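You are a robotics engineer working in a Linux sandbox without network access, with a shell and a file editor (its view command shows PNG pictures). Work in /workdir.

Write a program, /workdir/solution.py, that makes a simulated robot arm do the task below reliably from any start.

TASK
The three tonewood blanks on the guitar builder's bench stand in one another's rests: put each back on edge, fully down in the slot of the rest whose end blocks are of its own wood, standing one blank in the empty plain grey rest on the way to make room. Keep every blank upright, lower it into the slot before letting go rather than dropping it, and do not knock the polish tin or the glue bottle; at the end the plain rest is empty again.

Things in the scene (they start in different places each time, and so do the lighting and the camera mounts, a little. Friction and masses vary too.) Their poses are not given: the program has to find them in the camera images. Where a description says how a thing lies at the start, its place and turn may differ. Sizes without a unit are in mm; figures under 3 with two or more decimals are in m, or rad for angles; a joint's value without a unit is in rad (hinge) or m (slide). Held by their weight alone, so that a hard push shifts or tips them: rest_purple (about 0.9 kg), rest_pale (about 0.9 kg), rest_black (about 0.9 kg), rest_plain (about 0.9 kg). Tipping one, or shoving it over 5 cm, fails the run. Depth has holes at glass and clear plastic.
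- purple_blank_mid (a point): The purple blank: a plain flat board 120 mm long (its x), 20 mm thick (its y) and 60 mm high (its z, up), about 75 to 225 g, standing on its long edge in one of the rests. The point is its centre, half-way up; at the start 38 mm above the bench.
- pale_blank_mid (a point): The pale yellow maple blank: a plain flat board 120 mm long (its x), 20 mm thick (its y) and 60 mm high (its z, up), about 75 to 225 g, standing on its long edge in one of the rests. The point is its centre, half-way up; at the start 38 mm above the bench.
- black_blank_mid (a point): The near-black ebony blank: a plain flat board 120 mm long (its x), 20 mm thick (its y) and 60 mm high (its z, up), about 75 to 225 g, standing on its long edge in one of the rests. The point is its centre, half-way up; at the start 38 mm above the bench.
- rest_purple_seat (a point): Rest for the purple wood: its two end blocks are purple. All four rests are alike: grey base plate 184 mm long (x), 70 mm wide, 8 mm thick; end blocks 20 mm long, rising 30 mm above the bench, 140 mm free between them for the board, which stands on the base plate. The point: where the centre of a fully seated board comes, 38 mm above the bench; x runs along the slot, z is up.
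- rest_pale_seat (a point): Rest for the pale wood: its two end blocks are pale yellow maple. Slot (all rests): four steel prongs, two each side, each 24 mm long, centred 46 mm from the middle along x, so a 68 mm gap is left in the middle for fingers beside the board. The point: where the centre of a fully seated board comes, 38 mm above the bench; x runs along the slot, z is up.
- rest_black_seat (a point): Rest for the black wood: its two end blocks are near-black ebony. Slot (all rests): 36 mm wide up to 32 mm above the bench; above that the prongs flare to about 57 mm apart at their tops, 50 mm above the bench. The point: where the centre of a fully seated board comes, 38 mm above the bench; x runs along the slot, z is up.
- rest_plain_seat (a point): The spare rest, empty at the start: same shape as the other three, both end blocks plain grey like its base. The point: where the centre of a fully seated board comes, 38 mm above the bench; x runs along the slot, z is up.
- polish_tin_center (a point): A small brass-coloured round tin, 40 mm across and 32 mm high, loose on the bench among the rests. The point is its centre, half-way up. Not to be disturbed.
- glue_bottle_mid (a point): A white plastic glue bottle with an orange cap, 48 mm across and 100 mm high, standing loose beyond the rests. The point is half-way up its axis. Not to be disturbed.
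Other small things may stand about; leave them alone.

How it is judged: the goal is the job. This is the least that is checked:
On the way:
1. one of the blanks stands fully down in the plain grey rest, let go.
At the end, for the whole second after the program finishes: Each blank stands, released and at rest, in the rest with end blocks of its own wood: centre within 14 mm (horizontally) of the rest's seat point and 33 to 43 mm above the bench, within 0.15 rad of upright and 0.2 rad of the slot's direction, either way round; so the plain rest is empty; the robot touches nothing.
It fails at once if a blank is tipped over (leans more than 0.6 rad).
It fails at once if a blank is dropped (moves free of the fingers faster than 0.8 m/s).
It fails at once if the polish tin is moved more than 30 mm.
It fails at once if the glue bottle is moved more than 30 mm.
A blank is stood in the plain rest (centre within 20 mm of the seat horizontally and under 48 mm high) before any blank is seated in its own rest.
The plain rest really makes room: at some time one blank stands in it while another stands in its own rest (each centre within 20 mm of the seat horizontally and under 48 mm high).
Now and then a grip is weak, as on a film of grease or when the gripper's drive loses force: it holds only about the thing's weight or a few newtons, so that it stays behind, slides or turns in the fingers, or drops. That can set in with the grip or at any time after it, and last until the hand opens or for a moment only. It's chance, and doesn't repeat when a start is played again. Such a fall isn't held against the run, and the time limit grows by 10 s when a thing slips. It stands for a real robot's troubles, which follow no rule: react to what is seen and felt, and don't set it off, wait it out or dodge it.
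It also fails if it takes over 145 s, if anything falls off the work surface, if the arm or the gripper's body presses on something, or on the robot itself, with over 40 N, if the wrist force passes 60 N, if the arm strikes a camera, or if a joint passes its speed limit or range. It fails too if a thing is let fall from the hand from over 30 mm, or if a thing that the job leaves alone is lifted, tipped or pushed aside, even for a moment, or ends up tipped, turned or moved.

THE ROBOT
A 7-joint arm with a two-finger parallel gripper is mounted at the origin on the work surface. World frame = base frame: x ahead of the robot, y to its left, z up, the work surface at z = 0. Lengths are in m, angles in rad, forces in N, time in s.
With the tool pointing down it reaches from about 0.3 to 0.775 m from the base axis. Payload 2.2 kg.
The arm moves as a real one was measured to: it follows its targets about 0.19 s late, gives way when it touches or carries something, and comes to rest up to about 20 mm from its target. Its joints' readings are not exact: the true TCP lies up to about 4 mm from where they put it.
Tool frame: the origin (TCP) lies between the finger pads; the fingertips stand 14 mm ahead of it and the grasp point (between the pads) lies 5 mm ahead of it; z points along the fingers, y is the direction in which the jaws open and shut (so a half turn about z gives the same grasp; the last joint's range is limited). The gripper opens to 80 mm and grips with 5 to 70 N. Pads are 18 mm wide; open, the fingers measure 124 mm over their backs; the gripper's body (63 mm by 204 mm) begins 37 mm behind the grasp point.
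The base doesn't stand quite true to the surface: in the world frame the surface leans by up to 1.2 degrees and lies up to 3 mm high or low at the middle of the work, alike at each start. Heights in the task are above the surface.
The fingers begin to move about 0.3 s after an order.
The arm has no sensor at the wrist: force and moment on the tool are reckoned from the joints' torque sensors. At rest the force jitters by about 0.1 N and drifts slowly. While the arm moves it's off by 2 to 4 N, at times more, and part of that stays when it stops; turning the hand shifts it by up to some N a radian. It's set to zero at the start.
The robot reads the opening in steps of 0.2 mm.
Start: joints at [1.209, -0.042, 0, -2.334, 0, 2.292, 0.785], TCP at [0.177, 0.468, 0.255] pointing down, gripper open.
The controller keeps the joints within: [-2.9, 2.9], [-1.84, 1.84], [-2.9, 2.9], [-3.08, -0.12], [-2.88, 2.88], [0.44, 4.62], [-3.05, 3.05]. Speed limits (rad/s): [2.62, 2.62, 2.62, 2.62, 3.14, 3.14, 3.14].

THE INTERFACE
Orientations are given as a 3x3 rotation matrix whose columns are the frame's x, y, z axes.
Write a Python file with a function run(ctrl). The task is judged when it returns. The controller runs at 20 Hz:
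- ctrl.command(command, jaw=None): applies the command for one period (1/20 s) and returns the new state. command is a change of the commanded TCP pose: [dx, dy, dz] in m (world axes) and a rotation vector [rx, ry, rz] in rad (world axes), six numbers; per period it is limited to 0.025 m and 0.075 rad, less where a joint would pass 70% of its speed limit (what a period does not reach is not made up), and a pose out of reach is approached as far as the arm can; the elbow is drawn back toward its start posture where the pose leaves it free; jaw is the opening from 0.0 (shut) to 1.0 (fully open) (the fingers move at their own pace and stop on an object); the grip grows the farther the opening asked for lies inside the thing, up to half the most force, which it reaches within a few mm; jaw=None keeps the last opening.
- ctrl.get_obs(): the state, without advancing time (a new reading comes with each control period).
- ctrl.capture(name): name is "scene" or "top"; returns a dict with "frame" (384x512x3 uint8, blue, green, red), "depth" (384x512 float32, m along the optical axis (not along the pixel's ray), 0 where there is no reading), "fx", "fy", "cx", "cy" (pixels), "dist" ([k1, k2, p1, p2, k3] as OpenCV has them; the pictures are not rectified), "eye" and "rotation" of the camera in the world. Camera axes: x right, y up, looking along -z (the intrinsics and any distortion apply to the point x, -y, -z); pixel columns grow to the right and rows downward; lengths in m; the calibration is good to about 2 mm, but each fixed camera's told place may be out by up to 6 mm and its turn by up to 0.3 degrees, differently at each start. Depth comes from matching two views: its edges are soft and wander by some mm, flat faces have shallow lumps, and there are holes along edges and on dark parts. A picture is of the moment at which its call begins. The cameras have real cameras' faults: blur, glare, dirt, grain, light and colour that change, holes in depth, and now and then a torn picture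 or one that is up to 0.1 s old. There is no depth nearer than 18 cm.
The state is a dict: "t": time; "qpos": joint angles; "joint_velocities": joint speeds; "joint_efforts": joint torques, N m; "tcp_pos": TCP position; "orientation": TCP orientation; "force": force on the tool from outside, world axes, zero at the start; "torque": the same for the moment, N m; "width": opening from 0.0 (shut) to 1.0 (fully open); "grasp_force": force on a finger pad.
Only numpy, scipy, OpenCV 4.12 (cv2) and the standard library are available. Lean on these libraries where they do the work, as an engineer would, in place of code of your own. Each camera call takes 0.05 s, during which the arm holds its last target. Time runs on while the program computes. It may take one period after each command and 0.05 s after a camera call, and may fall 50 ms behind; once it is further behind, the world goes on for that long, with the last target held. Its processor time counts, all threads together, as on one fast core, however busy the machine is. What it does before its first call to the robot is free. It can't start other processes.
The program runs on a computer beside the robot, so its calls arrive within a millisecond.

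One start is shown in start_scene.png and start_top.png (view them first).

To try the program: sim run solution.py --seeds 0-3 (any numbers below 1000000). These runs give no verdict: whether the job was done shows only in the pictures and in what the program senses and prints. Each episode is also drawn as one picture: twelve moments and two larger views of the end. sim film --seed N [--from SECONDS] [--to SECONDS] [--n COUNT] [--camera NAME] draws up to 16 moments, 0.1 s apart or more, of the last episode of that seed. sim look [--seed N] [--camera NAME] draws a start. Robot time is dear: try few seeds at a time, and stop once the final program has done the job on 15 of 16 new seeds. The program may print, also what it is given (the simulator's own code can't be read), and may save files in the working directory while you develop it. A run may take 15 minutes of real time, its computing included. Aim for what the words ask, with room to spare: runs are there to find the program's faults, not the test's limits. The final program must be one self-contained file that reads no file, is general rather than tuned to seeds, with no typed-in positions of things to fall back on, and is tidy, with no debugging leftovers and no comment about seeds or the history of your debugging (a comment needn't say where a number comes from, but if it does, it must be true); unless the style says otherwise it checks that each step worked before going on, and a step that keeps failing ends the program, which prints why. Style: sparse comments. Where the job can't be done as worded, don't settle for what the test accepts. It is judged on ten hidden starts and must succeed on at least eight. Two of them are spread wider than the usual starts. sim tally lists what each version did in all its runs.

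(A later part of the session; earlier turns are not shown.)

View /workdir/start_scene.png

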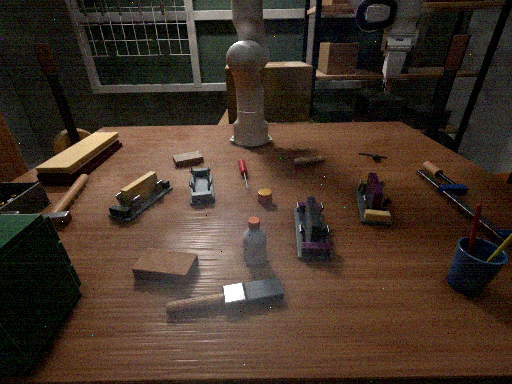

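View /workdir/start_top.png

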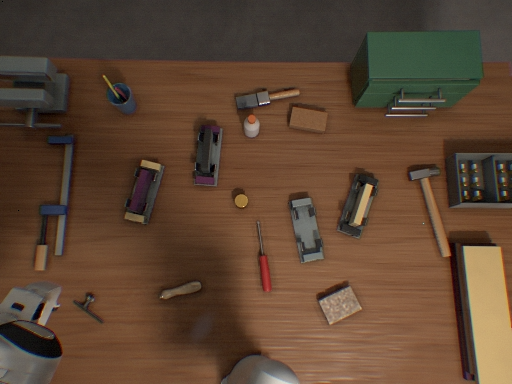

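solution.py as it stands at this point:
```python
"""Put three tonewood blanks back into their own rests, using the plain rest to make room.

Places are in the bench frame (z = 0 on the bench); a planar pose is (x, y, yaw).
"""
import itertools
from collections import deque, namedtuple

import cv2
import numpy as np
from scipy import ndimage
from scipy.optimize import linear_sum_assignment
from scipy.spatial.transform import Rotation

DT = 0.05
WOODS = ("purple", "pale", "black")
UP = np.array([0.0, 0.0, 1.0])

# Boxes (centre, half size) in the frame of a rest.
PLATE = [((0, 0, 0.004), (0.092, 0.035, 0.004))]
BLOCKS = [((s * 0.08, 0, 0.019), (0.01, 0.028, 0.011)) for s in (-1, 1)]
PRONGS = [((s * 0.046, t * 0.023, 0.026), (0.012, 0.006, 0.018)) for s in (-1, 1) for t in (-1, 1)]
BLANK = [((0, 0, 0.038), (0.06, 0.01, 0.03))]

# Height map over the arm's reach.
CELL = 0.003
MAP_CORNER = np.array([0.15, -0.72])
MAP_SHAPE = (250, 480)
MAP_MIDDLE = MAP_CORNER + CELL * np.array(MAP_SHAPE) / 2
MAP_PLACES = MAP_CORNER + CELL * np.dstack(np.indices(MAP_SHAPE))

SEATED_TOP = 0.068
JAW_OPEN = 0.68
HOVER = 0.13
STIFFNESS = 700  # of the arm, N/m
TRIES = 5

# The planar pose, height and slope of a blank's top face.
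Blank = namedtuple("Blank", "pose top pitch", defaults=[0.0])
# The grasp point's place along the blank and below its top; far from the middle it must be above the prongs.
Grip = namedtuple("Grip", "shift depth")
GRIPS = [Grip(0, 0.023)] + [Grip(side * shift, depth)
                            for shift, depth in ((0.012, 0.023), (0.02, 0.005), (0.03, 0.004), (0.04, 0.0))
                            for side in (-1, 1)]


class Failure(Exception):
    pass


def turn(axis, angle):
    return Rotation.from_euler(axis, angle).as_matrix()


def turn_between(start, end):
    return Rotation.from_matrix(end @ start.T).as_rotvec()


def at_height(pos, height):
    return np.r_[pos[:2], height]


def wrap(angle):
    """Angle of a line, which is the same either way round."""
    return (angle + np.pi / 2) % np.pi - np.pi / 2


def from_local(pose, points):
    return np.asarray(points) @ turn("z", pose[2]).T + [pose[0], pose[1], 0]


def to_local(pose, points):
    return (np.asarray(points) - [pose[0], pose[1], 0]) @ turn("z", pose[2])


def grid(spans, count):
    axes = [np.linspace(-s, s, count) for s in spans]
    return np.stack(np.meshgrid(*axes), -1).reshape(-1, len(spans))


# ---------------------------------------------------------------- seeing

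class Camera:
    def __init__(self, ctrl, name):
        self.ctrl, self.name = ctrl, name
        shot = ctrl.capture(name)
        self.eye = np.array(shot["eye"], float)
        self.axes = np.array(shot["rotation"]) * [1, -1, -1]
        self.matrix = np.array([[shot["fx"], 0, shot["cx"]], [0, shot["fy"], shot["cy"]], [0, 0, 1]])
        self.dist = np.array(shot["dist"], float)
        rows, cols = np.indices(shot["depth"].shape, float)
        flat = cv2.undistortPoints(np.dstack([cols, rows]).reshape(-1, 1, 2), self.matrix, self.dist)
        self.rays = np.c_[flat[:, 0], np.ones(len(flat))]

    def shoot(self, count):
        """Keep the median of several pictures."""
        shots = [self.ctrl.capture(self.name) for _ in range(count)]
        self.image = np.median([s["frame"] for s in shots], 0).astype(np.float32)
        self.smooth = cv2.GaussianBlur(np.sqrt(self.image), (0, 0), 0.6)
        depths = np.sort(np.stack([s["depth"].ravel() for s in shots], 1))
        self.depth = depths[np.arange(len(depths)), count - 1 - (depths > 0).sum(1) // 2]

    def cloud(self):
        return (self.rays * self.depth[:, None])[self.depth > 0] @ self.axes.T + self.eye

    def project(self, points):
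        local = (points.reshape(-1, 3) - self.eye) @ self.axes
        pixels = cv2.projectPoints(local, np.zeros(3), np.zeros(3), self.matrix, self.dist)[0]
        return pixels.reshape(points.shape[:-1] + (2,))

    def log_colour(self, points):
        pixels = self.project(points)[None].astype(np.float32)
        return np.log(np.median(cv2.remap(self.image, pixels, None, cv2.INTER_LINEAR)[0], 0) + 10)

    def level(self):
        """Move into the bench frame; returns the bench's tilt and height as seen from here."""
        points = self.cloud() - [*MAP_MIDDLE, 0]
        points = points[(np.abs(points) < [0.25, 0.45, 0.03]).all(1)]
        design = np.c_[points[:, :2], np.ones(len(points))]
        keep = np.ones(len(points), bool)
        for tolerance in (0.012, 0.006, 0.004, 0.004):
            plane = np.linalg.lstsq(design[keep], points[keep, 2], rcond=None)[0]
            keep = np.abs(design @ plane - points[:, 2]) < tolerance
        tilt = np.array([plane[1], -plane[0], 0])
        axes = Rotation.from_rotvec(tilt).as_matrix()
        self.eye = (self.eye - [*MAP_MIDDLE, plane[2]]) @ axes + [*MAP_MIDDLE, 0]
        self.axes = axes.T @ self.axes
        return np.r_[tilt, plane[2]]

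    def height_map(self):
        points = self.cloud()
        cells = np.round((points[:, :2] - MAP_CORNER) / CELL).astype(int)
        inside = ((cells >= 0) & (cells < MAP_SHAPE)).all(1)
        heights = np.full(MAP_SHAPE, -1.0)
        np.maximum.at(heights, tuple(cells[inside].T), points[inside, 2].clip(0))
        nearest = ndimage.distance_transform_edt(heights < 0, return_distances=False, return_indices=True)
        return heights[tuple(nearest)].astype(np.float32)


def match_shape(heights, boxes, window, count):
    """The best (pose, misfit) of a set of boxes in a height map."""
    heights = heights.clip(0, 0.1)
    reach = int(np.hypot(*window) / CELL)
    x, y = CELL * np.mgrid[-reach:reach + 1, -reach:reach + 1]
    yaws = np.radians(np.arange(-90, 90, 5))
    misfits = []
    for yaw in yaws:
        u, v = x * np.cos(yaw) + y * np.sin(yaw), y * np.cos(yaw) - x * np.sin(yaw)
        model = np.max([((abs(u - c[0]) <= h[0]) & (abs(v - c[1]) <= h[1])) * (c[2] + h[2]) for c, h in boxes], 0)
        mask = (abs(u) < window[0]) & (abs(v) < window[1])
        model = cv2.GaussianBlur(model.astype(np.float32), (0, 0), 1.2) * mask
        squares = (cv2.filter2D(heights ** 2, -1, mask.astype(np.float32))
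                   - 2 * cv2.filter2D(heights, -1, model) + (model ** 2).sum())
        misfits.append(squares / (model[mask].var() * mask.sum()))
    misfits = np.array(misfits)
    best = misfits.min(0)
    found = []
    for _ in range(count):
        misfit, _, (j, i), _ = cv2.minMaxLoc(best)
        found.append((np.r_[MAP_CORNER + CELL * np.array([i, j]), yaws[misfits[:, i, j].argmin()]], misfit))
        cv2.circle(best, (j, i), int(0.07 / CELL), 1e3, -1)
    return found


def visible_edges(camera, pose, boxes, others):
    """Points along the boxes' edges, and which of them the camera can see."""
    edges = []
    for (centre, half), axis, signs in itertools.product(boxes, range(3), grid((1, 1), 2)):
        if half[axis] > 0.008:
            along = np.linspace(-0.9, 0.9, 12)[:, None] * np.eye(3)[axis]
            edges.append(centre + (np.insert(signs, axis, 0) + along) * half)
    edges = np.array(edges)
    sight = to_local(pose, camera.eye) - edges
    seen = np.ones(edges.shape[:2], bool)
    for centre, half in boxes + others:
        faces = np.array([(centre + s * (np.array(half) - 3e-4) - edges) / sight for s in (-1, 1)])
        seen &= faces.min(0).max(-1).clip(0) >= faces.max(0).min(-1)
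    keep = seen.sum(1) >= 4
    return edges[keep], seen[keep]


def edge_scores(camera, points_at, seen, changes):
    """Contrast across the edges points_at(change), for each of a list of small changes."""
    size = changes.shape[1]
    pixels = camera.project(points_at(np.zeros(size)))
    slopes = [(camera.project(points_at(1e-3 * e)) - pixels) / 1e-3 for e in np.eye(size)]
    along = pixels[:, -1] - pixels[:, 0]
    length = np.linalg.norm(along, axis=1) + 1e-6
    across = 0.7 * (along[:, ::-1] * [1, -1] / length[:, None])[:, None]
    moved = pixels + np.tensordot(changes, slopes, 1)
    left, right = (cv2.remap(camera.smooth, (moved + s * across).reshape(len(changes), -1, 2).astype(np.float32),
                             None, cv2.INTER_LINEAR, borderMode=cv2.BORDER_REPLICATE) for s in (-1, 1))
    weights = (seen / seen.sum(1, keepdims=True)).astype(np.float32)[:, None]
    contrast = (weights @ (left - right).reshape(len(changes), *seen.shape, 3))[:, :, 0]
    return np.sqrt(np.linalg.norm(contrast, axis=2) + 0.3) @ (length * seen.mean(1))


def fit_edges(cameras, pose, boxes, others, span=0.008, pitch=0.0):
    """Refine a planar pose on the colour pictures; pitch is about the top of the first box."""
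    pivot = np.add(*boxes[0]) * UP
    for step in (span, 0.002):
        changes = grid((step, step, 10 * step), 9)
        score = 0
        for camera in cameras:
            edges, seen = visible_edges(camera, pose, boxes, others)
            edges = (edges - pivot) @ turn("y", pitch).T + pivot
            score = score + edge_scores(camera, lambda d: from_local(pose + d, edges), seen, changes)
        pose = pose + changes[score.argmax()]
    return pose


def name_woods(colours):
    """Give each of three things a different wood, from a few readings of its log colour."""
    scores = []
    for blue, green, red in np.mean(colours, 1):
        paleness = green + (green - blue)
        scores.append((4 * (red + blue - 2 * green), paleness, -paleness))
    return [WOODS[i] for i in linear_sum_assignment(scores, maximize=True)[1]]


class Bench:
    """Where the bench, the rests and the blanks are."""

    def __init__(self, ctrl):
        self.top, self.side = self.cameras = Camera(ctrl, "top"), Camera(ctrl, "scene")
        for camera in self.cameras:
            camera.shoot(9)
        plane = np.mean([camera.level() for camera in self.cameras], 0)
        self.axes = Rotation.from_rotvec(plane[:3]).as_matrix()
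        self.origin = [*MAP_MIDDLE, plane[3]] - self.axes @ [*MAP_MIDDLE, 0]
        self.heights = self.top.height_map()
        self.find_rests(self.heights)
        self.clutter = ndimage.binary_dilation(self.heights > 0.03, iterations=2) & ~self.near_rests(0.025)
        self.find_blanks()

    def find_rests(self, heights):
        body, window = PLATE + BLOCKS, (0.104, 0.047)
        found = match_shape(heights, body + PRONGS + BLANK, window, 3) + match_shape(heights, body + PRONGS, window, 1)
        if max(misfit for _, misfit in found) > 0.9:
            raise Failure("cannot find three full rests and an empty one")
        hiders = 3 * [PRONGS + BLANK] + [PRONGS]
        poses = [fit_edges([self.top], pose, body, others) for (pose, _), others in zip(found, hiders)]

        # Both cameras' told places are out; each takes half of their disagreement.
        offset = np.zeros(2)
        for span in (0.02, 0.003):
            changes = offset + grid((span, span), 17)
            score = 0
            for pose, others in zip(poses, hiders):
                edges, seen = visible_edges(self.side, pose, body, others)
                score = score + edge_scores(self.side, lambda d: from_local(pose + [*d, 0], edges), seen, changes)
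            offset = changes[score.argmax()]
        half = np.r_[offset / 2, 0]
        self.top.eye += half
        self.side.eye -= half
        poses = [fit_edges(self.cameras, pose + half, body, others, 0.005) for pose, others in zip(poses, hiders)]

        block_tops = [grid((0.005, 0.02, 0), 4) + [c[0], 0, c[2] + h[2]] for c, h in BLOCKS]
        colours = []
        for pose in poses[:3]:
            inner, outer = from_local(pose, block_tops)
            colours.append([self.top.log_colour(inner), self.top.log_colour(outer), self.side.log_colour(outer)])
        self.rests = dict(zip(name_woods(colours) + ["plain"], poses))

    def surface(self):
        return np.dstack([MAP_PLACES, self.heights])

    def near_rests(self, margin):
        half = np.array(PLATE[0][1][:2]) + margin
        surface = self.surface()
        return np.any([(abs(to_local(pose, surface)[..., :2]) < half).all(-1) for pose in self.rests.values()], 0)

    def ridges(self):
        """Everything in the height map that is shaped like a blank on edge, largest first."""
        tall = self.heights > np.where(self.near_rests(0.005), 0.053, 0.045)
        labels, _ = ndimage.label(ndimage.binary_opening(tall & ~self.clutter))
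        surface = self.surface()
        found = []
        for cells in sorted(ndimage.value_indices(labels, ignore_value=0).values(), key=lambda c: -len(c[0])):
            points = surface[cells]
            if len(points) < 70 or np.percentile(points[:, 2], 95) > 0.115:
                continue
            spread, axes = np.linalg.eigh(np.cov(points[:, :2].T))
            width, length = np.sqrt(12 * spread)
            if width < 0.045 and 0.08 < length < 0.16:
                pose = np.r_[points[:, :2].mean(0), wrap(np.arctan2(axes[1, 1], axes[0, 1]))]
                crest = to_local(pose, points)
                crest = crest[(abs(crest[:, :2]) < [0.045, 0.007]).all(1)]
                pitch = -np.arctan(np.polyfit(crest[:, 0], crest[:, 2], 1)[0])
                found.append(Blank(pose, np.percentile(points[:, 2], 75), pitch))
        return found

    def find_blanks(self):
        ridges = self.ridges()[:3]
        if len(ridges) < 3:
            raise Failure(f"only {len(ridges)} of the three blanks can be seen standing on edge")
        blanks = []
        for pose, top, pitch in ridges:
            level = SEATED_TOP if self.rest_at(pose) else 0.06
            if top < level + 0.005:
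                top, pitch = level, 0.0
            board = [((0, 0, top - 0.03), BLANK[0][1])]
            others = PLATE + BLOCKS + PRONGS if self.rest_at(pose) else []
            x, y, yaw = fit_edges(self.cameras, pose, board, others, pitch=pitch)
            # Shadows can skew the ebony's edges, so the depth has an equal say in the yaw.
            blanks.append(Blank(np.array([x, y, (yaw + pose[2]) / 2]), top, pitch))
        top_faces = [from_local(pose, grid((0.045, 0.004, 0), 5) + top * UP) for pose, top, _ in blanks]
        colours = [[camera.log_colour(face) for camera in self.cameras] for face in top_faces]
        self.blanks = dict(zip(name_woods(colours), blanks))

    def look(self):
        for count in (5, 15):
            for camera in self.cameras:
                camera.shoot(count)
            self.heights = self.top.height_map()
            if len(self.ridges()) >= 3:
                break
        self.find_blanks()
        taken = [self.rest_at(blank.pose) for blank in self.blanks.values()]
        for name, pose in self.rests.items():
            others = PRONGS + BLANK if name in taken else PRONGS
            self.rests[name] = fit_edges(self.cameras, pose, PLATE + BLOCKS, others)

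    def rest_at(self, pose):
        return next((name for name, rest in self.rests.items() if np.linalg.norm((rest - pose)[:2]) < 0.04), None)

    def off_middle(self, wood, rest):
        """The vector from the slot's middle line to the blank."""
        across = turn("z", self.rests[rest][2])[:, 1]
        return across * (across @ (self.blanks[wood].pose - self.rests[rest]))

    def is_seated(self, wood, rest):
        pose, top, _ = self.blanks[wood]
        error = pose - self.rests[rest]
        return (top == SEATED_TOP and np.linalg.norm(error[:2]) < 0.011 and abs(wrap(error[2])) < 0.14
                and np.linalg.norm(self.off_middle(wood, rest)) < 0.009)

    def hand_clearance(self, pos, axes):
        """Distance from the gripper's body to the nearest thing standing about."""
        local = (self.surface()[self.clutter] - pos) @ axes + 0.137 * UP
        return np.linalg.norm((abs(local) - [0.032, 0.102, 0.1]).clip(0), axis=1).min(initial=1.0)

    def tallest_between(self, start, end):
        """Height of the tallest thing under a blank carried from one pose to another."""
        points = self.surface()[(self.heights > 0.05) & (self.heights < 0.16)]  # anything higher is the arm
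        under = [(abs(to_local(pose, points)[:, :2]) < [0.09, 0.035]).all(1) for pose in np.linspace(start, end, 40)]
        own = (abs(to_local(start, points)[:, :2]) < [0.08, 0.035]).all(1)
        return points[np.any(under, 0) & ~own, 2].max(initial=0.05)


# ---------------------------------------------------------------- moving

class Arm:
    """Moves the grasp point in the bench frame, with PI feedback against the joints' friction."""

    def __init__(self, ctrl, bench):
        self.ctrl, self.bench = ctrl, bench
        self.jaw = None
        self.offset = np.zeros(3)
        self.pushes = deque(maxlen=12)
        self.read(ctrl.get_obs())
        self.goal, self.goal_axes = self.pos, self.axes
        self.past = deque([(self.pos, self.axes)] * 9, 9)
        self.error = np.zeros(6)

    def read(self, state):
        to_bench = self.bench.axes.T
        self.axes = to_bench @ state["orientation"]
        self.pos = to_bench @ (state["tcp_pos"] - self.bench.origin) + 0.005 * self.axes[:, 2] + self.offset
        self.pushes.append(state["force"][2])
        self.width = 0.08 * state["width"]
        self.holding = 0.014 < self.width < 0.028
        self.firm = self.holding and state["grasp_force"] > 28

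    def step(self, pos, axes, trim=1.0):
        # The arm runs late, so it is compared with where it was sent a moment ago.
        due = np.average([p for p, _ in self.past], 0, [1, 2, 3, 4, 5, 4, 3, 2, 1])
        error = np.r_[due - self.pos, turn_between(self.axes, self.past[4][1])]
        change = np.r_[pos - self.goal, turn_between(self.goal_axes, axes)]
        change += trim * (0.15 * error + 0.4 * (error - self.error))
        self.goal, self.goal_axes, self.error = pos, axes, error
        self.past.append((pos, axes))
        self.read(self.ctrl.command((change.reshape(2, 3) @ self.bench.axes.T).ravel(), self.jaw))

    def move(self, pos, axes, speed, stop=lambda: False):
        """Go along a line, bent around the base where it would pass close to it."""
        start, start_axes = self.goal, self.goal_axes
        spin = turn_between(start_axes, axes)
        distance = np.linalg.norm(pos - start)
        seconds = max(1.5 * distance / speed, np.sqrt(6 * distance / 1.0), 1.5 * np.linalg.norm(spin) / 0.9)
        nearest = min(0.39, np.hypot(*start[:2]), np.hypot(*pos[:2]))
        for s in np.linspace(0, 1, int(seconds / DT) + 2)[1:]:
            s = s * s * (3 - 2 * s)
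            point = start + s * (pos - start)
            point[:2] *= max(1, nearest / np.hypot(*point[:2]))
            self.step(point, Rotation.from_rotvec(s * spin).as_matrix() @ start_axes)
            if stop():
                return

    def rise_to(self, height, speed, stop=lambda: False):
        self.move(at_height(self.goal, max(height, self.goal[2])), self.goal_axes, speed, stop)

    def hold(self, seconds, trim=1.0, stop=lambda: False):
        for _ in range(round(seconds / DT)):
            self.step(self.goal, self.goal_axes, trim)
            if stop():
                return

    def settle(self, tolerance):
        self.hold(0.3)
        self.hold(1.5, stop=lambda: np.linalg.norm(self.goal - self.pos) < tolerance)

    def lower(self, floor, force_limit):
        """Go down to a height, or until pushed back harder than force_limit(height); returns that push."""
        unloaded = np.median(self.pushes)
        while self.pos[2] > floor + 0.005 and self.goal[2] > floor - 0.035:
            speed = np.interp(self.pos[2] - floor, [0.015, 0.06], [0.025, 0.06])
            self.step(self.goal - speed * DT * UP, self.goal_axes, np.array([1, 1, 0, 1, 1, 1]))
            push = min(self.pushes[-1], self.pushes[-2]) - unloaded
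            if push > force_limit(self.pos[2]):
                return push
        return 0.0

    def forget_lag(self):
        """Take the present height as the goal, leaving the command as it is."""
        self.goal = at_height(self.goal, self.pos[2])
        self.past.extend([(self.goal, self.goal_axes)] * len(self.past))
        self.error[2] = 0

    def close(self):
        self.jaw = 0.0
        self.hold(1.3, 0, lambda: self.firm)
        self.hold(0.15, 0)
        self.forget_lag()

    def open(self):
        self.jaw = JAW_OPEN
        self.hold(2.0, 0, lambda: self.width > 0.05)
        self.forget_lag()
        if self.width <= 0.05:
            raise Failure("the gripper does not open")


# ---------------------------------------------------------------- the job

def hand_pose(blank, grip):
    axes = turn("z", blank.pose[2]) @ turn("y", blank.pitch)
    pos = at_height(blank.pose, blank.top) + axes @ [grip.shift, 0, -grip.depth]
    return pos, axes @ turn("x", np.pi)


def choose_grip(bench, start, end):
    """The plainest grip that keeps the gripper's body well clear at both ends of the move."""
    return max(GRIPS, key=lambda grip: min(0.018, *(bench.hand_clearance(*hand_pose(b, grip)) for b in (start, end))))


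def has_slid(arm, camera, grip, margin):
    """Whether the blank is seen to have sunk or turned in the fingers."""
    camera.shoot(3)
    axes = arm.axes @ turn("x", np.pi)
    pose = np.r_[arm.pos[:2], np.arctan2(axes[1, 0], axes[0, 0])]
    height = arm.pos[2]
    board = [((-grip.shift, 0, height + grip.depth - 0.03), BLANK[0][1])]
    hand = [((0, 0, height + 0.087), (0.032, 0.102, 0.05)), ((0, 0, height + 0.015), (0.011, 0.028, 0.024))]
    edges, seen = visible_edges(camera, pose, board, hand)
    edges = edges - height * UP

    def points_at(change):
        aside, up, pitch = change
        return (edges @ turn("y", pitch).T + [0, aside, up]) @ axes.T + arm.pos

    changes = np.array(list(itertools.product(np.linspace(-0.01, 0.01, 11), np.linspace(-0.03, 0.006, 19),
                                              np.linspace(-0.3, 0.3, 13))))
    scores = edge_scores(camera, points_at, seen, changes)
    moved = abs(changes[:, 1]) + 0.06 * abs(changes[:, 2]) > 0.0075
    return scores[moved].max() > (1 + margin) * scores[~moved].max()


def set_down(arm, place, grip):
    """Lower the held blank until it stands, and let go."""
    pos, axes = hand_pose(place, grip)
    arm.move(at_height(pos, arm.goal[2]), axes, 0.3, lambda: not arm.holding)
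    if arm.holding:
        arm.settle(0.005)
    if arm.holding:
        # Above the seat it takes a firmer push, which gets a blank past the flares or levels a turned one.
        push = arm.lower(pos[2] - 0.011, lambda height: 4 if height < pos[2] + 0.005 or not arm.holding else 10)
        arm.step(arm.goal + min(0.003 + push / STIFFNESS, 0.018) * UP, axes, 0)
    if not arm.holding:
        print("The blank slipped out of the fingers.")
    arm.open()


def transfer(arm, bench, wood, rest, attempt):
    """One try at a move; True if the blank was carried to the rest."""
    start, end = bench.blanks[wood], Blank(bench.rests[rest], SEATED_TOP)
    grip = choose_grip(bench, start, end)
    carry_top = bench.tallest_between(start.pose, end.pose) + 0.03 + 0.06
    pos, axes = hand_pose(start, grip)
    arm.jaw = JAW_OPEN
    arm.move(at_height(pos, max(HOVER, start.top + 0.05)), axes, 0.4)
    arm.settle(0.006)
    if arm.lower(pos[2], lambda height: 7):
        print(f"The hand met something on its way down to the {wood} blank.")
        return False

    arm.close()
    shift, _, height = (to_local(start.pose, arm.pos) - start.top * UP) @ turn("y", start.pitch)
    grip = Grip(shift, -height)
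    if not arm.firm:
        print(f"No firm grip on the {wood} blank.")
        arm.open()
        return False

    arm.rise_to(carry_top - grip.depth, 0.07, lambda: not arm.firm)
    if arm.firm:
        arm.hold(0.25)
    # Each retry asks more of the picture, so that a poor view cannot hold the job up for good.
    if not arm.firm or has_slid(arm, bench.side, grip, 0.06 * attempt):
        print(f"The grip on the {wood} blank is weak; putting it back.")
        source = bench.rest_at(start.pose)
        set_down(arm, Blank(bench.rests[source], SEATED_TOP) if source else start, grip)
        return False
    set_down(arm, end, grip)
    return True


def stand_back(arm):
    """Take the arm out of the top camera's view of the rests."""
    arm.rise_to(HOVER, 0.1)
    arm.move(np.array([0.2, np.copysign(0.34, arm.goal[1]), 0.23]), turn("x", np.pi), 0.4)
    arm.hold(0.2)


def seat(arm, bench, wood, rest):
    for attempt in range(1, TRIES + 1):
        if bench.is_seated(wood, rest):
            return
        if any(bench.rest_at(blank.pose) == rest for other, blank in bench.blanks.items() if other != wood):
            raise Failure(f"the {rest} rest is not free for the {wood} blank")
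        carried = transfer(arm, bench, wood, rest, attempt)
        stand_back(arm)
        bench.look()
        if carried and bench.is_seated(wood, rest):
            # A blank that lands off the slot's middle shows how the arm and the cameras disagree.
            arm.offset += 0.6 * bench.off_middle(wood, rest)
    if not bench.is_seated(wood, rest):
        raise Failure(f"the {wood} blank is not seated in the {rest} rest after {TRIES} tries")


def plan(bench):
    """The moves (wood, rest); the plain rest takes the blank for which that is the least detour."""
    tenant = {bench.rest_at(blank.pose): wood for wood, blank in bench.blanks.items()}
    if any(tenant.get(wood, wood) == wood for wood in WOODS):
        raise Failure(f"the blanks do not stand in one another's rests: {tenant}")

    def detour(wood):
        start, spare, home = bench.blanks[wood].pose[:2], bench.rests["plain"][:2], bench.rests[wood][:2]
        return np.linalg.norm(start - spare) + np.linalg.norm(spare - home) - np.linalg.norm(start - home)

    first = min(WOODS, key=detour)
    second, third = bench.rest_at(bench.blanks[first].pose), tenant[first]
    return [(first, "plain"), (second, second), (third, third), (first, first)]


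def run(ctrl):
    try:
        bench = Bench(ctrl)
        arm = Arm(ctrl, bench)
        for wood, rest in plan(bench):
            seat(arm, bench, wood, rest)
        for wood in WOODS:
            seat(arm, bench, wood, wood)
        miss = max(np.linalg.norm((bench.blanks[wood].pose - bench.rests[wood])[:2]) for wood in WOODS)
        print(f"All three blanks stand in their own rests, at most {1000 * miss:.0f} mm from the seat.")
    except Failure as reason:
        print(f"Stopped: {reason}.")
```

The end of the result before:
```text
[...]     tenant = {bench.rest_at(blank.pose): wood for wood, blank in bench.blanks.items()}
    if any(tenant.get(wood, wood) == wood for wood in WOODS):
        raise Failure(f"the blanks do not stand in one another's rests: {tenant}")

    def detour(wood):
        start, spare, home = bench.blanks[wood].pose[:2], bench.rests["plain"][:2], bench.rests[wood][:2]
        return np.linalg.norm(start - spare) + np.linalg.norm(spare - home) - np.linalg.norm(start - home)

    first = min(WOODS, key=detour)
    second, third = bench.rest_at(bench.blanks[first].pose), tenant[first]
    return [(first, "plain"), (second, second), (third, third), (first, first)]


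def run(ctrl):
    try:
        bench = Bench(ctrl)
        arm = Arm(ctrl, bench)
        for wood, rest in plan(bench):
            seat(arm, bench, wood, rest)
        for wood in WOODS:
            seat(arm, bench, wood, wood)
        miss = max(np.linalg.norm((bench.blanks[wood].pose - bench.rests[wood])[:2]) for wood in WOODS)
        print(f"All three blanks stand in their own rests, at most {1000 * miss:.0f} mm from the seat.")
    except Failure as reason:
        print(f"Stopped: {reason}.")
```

```bash
cd /workdir; python3 - <<'E'
s=open('solution.py').read()
def rep(a,b):
    global s
    assert s.count(a)==1,a
    s=s.replace(a,b)
rep(" past the flares or levels a turned one."," past the flares.")
rep("lambda height: 4 if height < pos[2] + 0.005 or not arm.holding else 10)","lambda height: 4 if height < pos[2] + 0.005 else 10, lambda: not arm.holding)")
rep("def lower(self, floor, force_limit):","def lower(self, floor, force_limit, stop=lambda: False):")
rep("floor - 0.035:","floor - 0.035 and not stop():")
rep("6 * distance / 1.0), 1.5 * np.linalg.norm(spin) / 0.9)","6 * distance / ACCEL), 1.5 * np.linalg.norm(spin) / TURN_SPEED)")
rep("HOVER = 0.13\n","HOVER = 0.13\nCARRY_GAP = 0.03\nACCEL = 1.0\nTURN_SPEED = 0.9\n")
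rep("SEATED_TOP = 0.068\n","BLANK_HEIGHT = 0.06\nSEATED_TOP = 0.068\n")
rep("+ 0.03 + 0.06","+ CARRY_GAP + BLANK_HEIGHT")
rep("(pose) else 0.06","(pose) else BLANK_HEIGHT")
open('solution.py','w').write(s)
E
sim run solution.py --seeds 100-107
```

```text
seed 100: ran (71.68 s, 2.17 s of it while the program computed)
  peaks (forces smoothed over 0.04 s; joint_speed as a share of its limit): {'wrist_N': 6.78, 'joint_speed': 0.43}
  printed:
    All three blanks stand in their own rests, at most 3 mm from the seat.
seed 101: ran (89.47 s, 2.57 s of it while the program computed)
  peaks (forces smoothed over 0.04 s; joint_speed as a share of its limit): {'wrist_N': 7.73, 'joint_speed': 0.44}
  printed:
    The grip on the pale blank is weak; putting it back.
    The grip on the pale blank is weak; putting it back.
    All three blanks stand in their own rests, at most 3 mm from the seat.
seed 102: ran (107.42 s, 2.73 s of it while the program computed)
  peaks (forces smoothed over 0.04 s; joint_speed as a share of its limit): {'wrist_N': 6.04, 'joint_speed': 0.47}
  printed:
    The grip on the purple blank is weak; putting it back.
    The grip on the purple blank is weak; putting it back.
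    The grip on the pale blank is weak; putting it back.
    All three blanks stand in their own rests, at most 4 mm from the seat.
seed 103: ran (68.33 s, 1.98 s of it while the program computed)
  peaks (forces smoothed over 0.04 s; joint_speed as a share of its limit): {'wrist_N': 8.43, 'joint_speed': 0.42}
  printed:
    All three blanks stand in their own rests, at most 4 mm from the seat.
seed 104: ran (68.93 s, 2.08 s of it while the program computed)
  peaks (forces smoothed over 0.04 s; joint_speed as a share of its limit): {'wrist_N': 6.87, 'joint_speed': 0.41}
  printed:
    All three blanks stand in their own rests, at most 5 mm from the seat.
seed 105: ran (72.3 s, 2.1 s of it while the program computed)
  peaks (forces smoothed over 0.04 s; joint_speed as a share of its limit): {'wrist_N': 7.77, 'joint_speed': 0.43}
  printed:
    All three blanks stand in their own rests, at most 4 mm from the seat.
seed 106: ran (71.27 s, 2.12 s of it while the program computed)
  peaks (forces smoothed over 0.04 s; joint_speed as a share of its limit): {'wrist_N': 6.88, 'joint_speed': 0.49}
  printed:
    All three blanks stand in their own rests, at most 2 mm from the seat.
seed 107: ran (70.73 s, 2.23 s of it while the program computed)
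  peaks (forces smoothed over 0.04 s; joint_speed as a share of its limit): {'wrist_N': 7.57, 'joint_speed': 0.43}
  printed:
    All three blanks stand in their own rests, at most 2 mm from the seat.
seed 100 drawn, picture: /workdir/pics/film_33_100.png
seed 101 drawn, picture: /workdir/pics/film_33_101.png
seed 102 drawn, picture: /workdir/pics/film_33_102.png
seed 103 drawn, picture: /workdir/pics/film_33_103.png
seed 104 drawn, picture: /workdir/pics/film_33_104.png
seed 105 drawn, picture: /workdir/pics/film_33_105.png
seed 106 drawn, picture: /workdir/pics/film_33_106.png
seed 107 drawn, picture: /workdir/pics/film_33_107.png
8 run
```

```bash
cd /workdir; sim run solution.py --seeds 108-115 | grep -v drawn; python3 - <<'E'
import cv2,glob,numpy as np
T=[]
for s in range(100,116):
    im=cv2.imread(sorted(glob.glob(f'pics/film_*_{s}.png'))[-1]);t=cv2.resize(im[780:1020,100:520],None,fx=1.9,fy=1.9,interpolation=cv2.INTER_CUBIC)
    cv2.putText(t,str(s),(8,28),0,.9,(255,255,255),2);T.append(t)
for n,k in(('a',0),('b',8)): cv2.imwrite(f'pics/{n}.png',np.vstack([np.hstack(T[k+i:k+i+2]) for i in range(0,8,2)]))
E
sim tally
```

View /workdir/pics/a.png

View /workdir/pics/b.png

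```text
seed 108: ran (70.33 s, 2.17 s of it while the program computed)
  peaks (forces smoothed over 0.04 s; joint_speed as a share of its limit): {'wrist_N': 7.42, 'joint_speed': 0.44}
  printed:
    All three blanks stand in their own rests, at most 2 mm from the seat.
seed 109: ran (69.47 s, 2.12 s of it while the program computed)
  peaks (forces smoothed over 0.04 s; joint_speed as a share of its limit): {'wrist_N': 8.39, 'joint_speed': 0.45}
  printed:
    All three blanks stand in their own rests, at most 4 mm from the seat.
seed 110: ran (82.0 s, 2.35 s of it while the program computed)
  peaks (forces smoothed over 0.04 s; joint_speed as a share of its limit): {'wrist_N': 8.01, 'joint_speed': 0.39}
  printed:
    The grip on the pale blank is weak; putting it back.
    All three blanks stand in their own rests, at most 9 mm from the seat.
seed 111: ran (86.29 s, 2.39 s of it while the program computed)
  peaks (forces smoothed over 0.04 s; joint_speed as a share of its limit): {'wrist_N': 7.4, 'joint_speed': 0.46}
  printed:
    The grip on the pale blank is weak; putting it back.
    All three blanks stand in their own rests, at most 3 mm from the seat.
seed 112: ran (70.58 s, 2.13 s of it while the program computed)
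  peaks (forces smoothed over 0.04 s; joint_speed as a share of its limit): {'wrist_N': 7.88, 'joint_speed': 0.42}
  printed:
    All three blanks stand in their own rests, at most 6 mm from the seat.
seed 113: ran (82.89 s, 2.44 s of it while the program computed)
  peaks (forces smoothed over 0.04 s; joint_speed as a share of its limit): {'wrist_N': 12.16, 'joint_speed': 0.38}
  printed:
    The grip on the pale blank is weak; putting it back.
    All three blanks stand in their own rests, at most 7 mm from the seat.
seed 114: ran (70.28 s, 2.12 s of it while the program computed)
  peaks (forces smoothed over 0.04 s; joint_speed as a share of its limit): {'wrist_N': 7.21, 'joint_speed': 0.52}
  printed:
    All three blanks stand in their own rests, at most 3 mm from the seat.
seed 115: ran (73.6 s, 2.2 s of it while the program computed)
  peaks (forces smoothed over 0.04 s; joint_speed as a share of its limit): {'wrist_N': 5.83, 'joint_speed': 0.48}
  printed:
    All three blanks stand in their own rests, at most 4 mm from the seat.
8 run
version 1, grab.py: 8 runs, on seeds 0-7; peak wrist force 0 N, highest fall 0 mm, largest shift of a thing to be left alone 0 mm
version 2, dev.py: 1 runs, on seeds 0; peak wrist force 8 N, highest fall 0 mm, largest shift of a thing to be left alone 0 mm
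version 3, dev.py: 3 runs, on seeds 5-7; peak wrist force 8 N, highest fall 0 mm, largest shift of a thing to be left alone 0 mm
version 4, dev.py: 8 runs, on seeds 10-17; peak wrist force 10 N, highest fall 0 mm, largest shift of a thing to be left alone 0 mm
version 5, inj.py: 2 runs, on seeds 2,11; peak wrist force 17 N, highest fall 4 mm, largest shift of a thing to be left alone 0 mm
version 6, inj.py: 1 runs, on seeds 1; peak wrist force 10 N, highest fall 2 mm, largest shift of a thing to be left alone 0 mm
version 7, inj.py: 1 runs, on seeds 11; peak wrist force 7 N, highest fall 0 mm, largest shift of a thing to be left alone 0 mm
version 8, inj.py: 1 runs, on seeds 11; peak wrist force 10 N, highest fall 0 mm, largest shift of a thing to be left alone 0 mm
version 9, solution.py as it stands: 16 runs, on seeds 100-115; peak wrist force 12 N, highest fall 0 mm, largest shift of a thing to be left alone 0 mm
```

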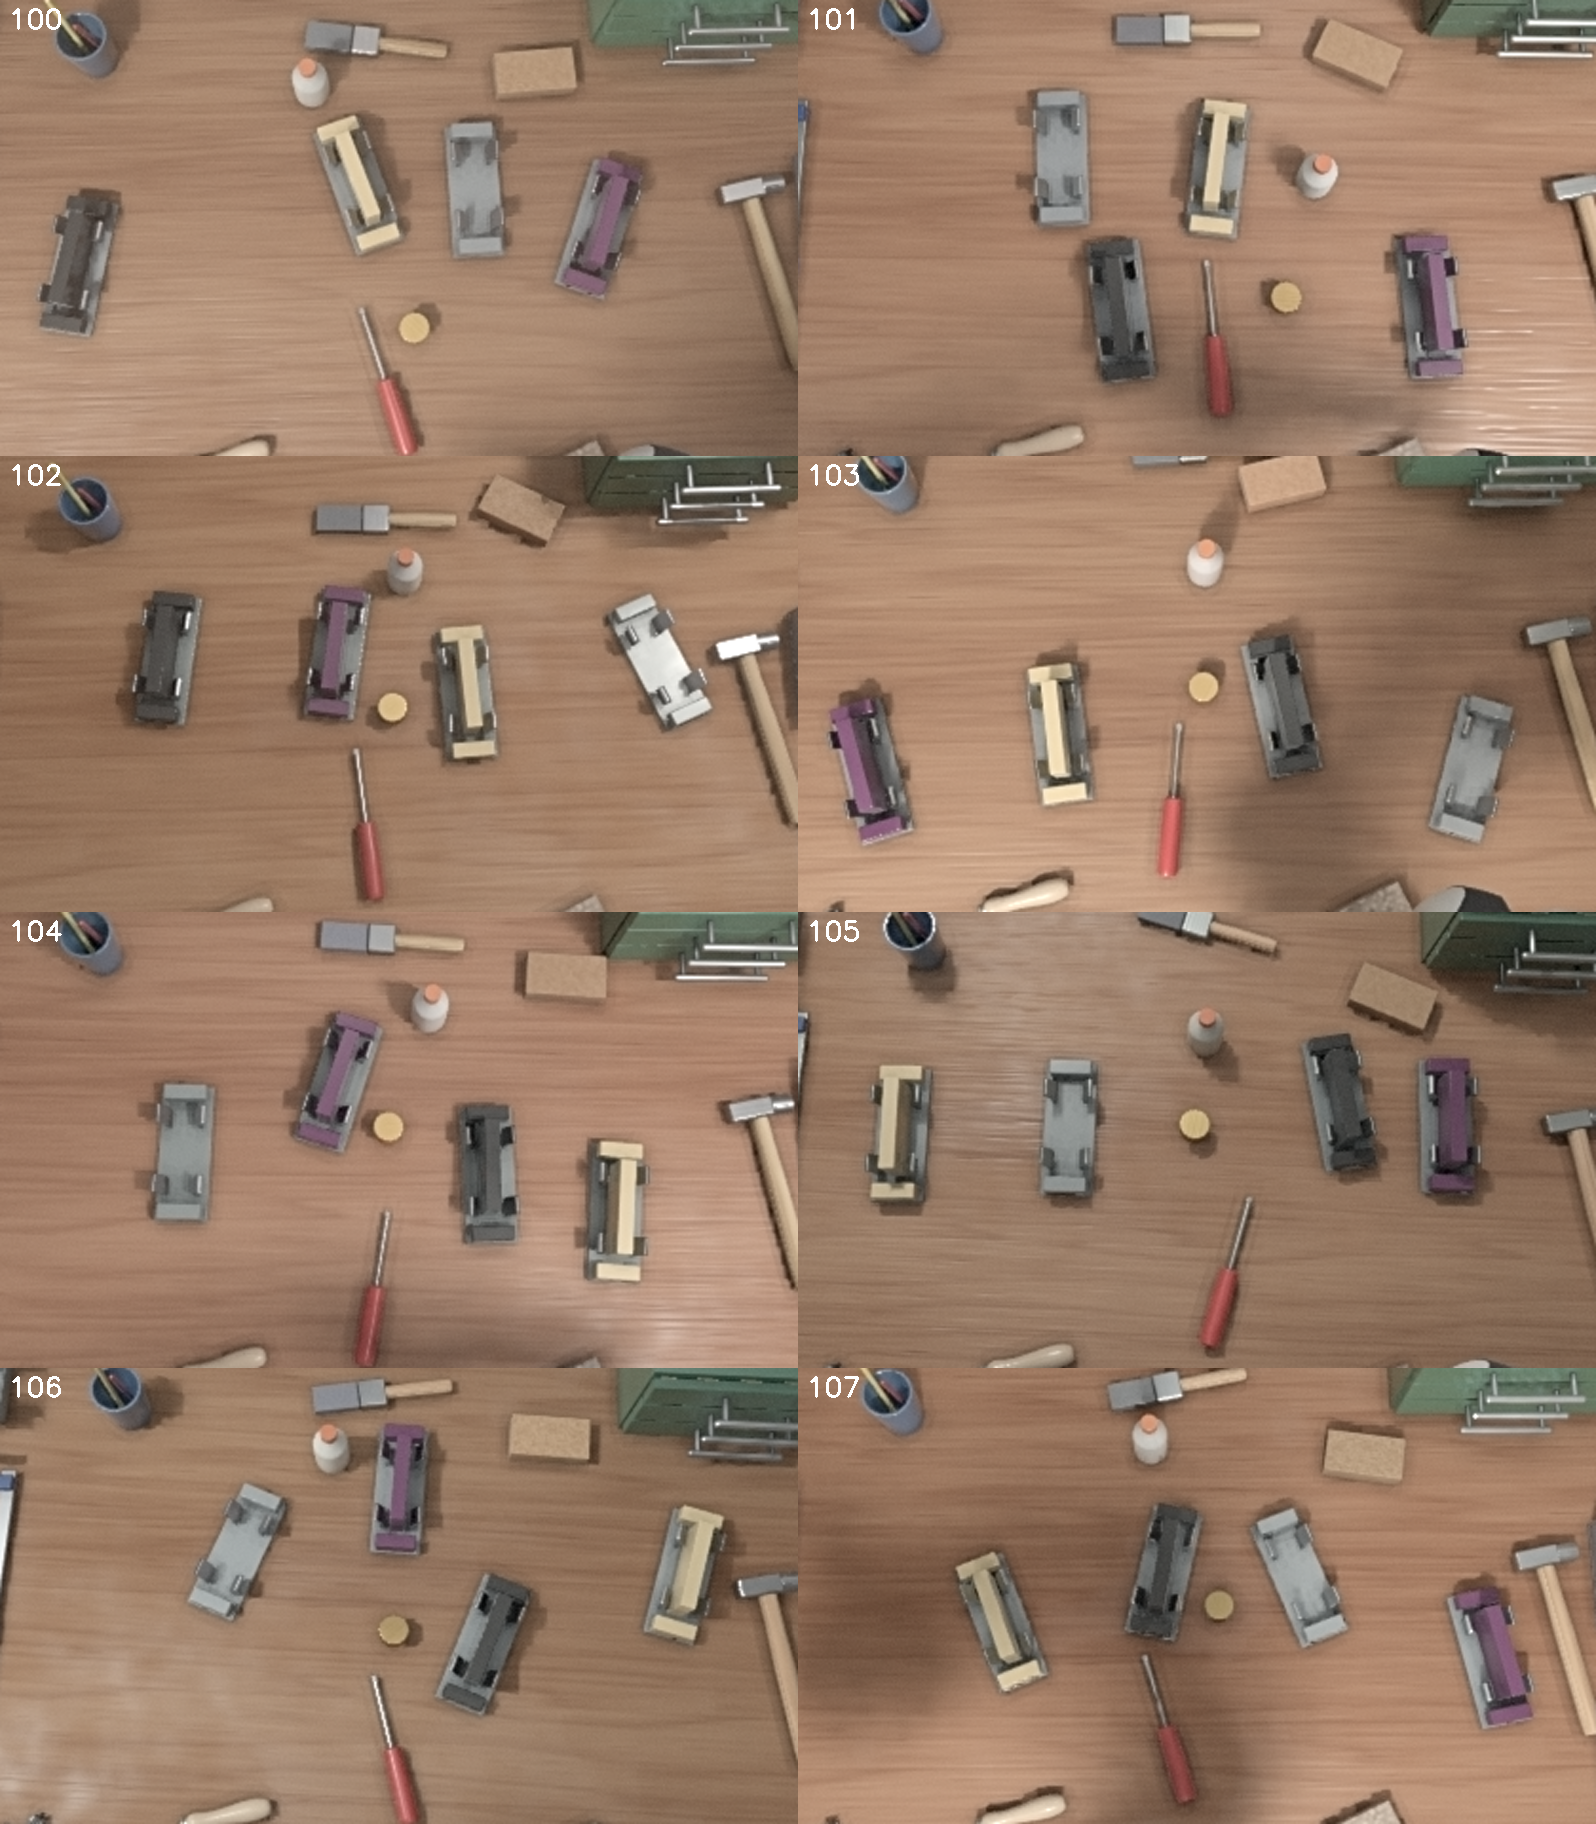

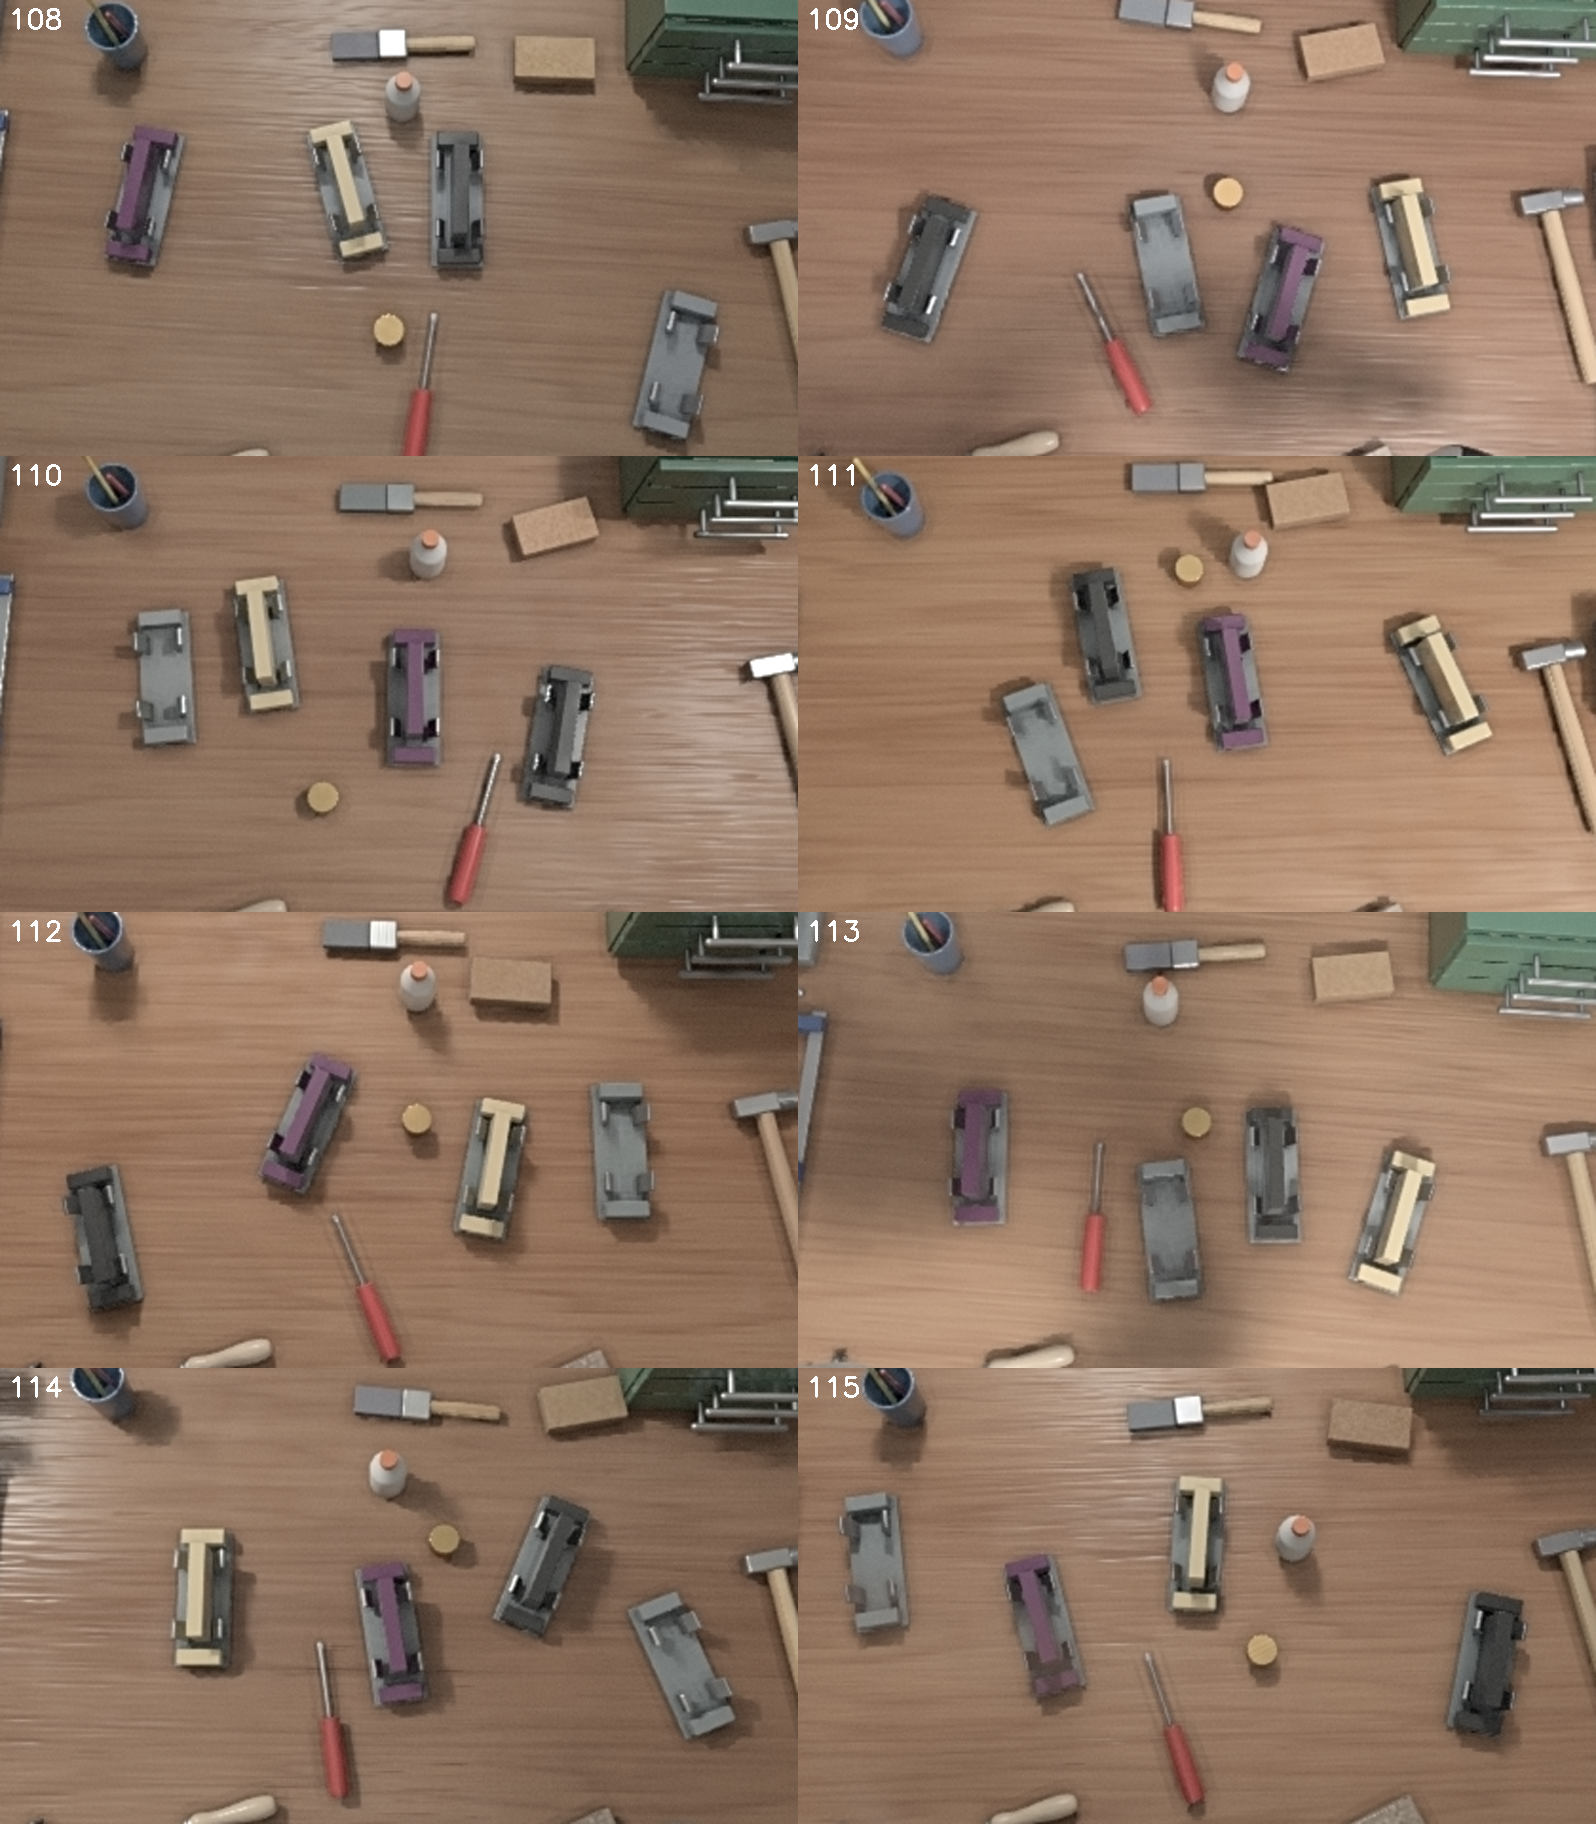

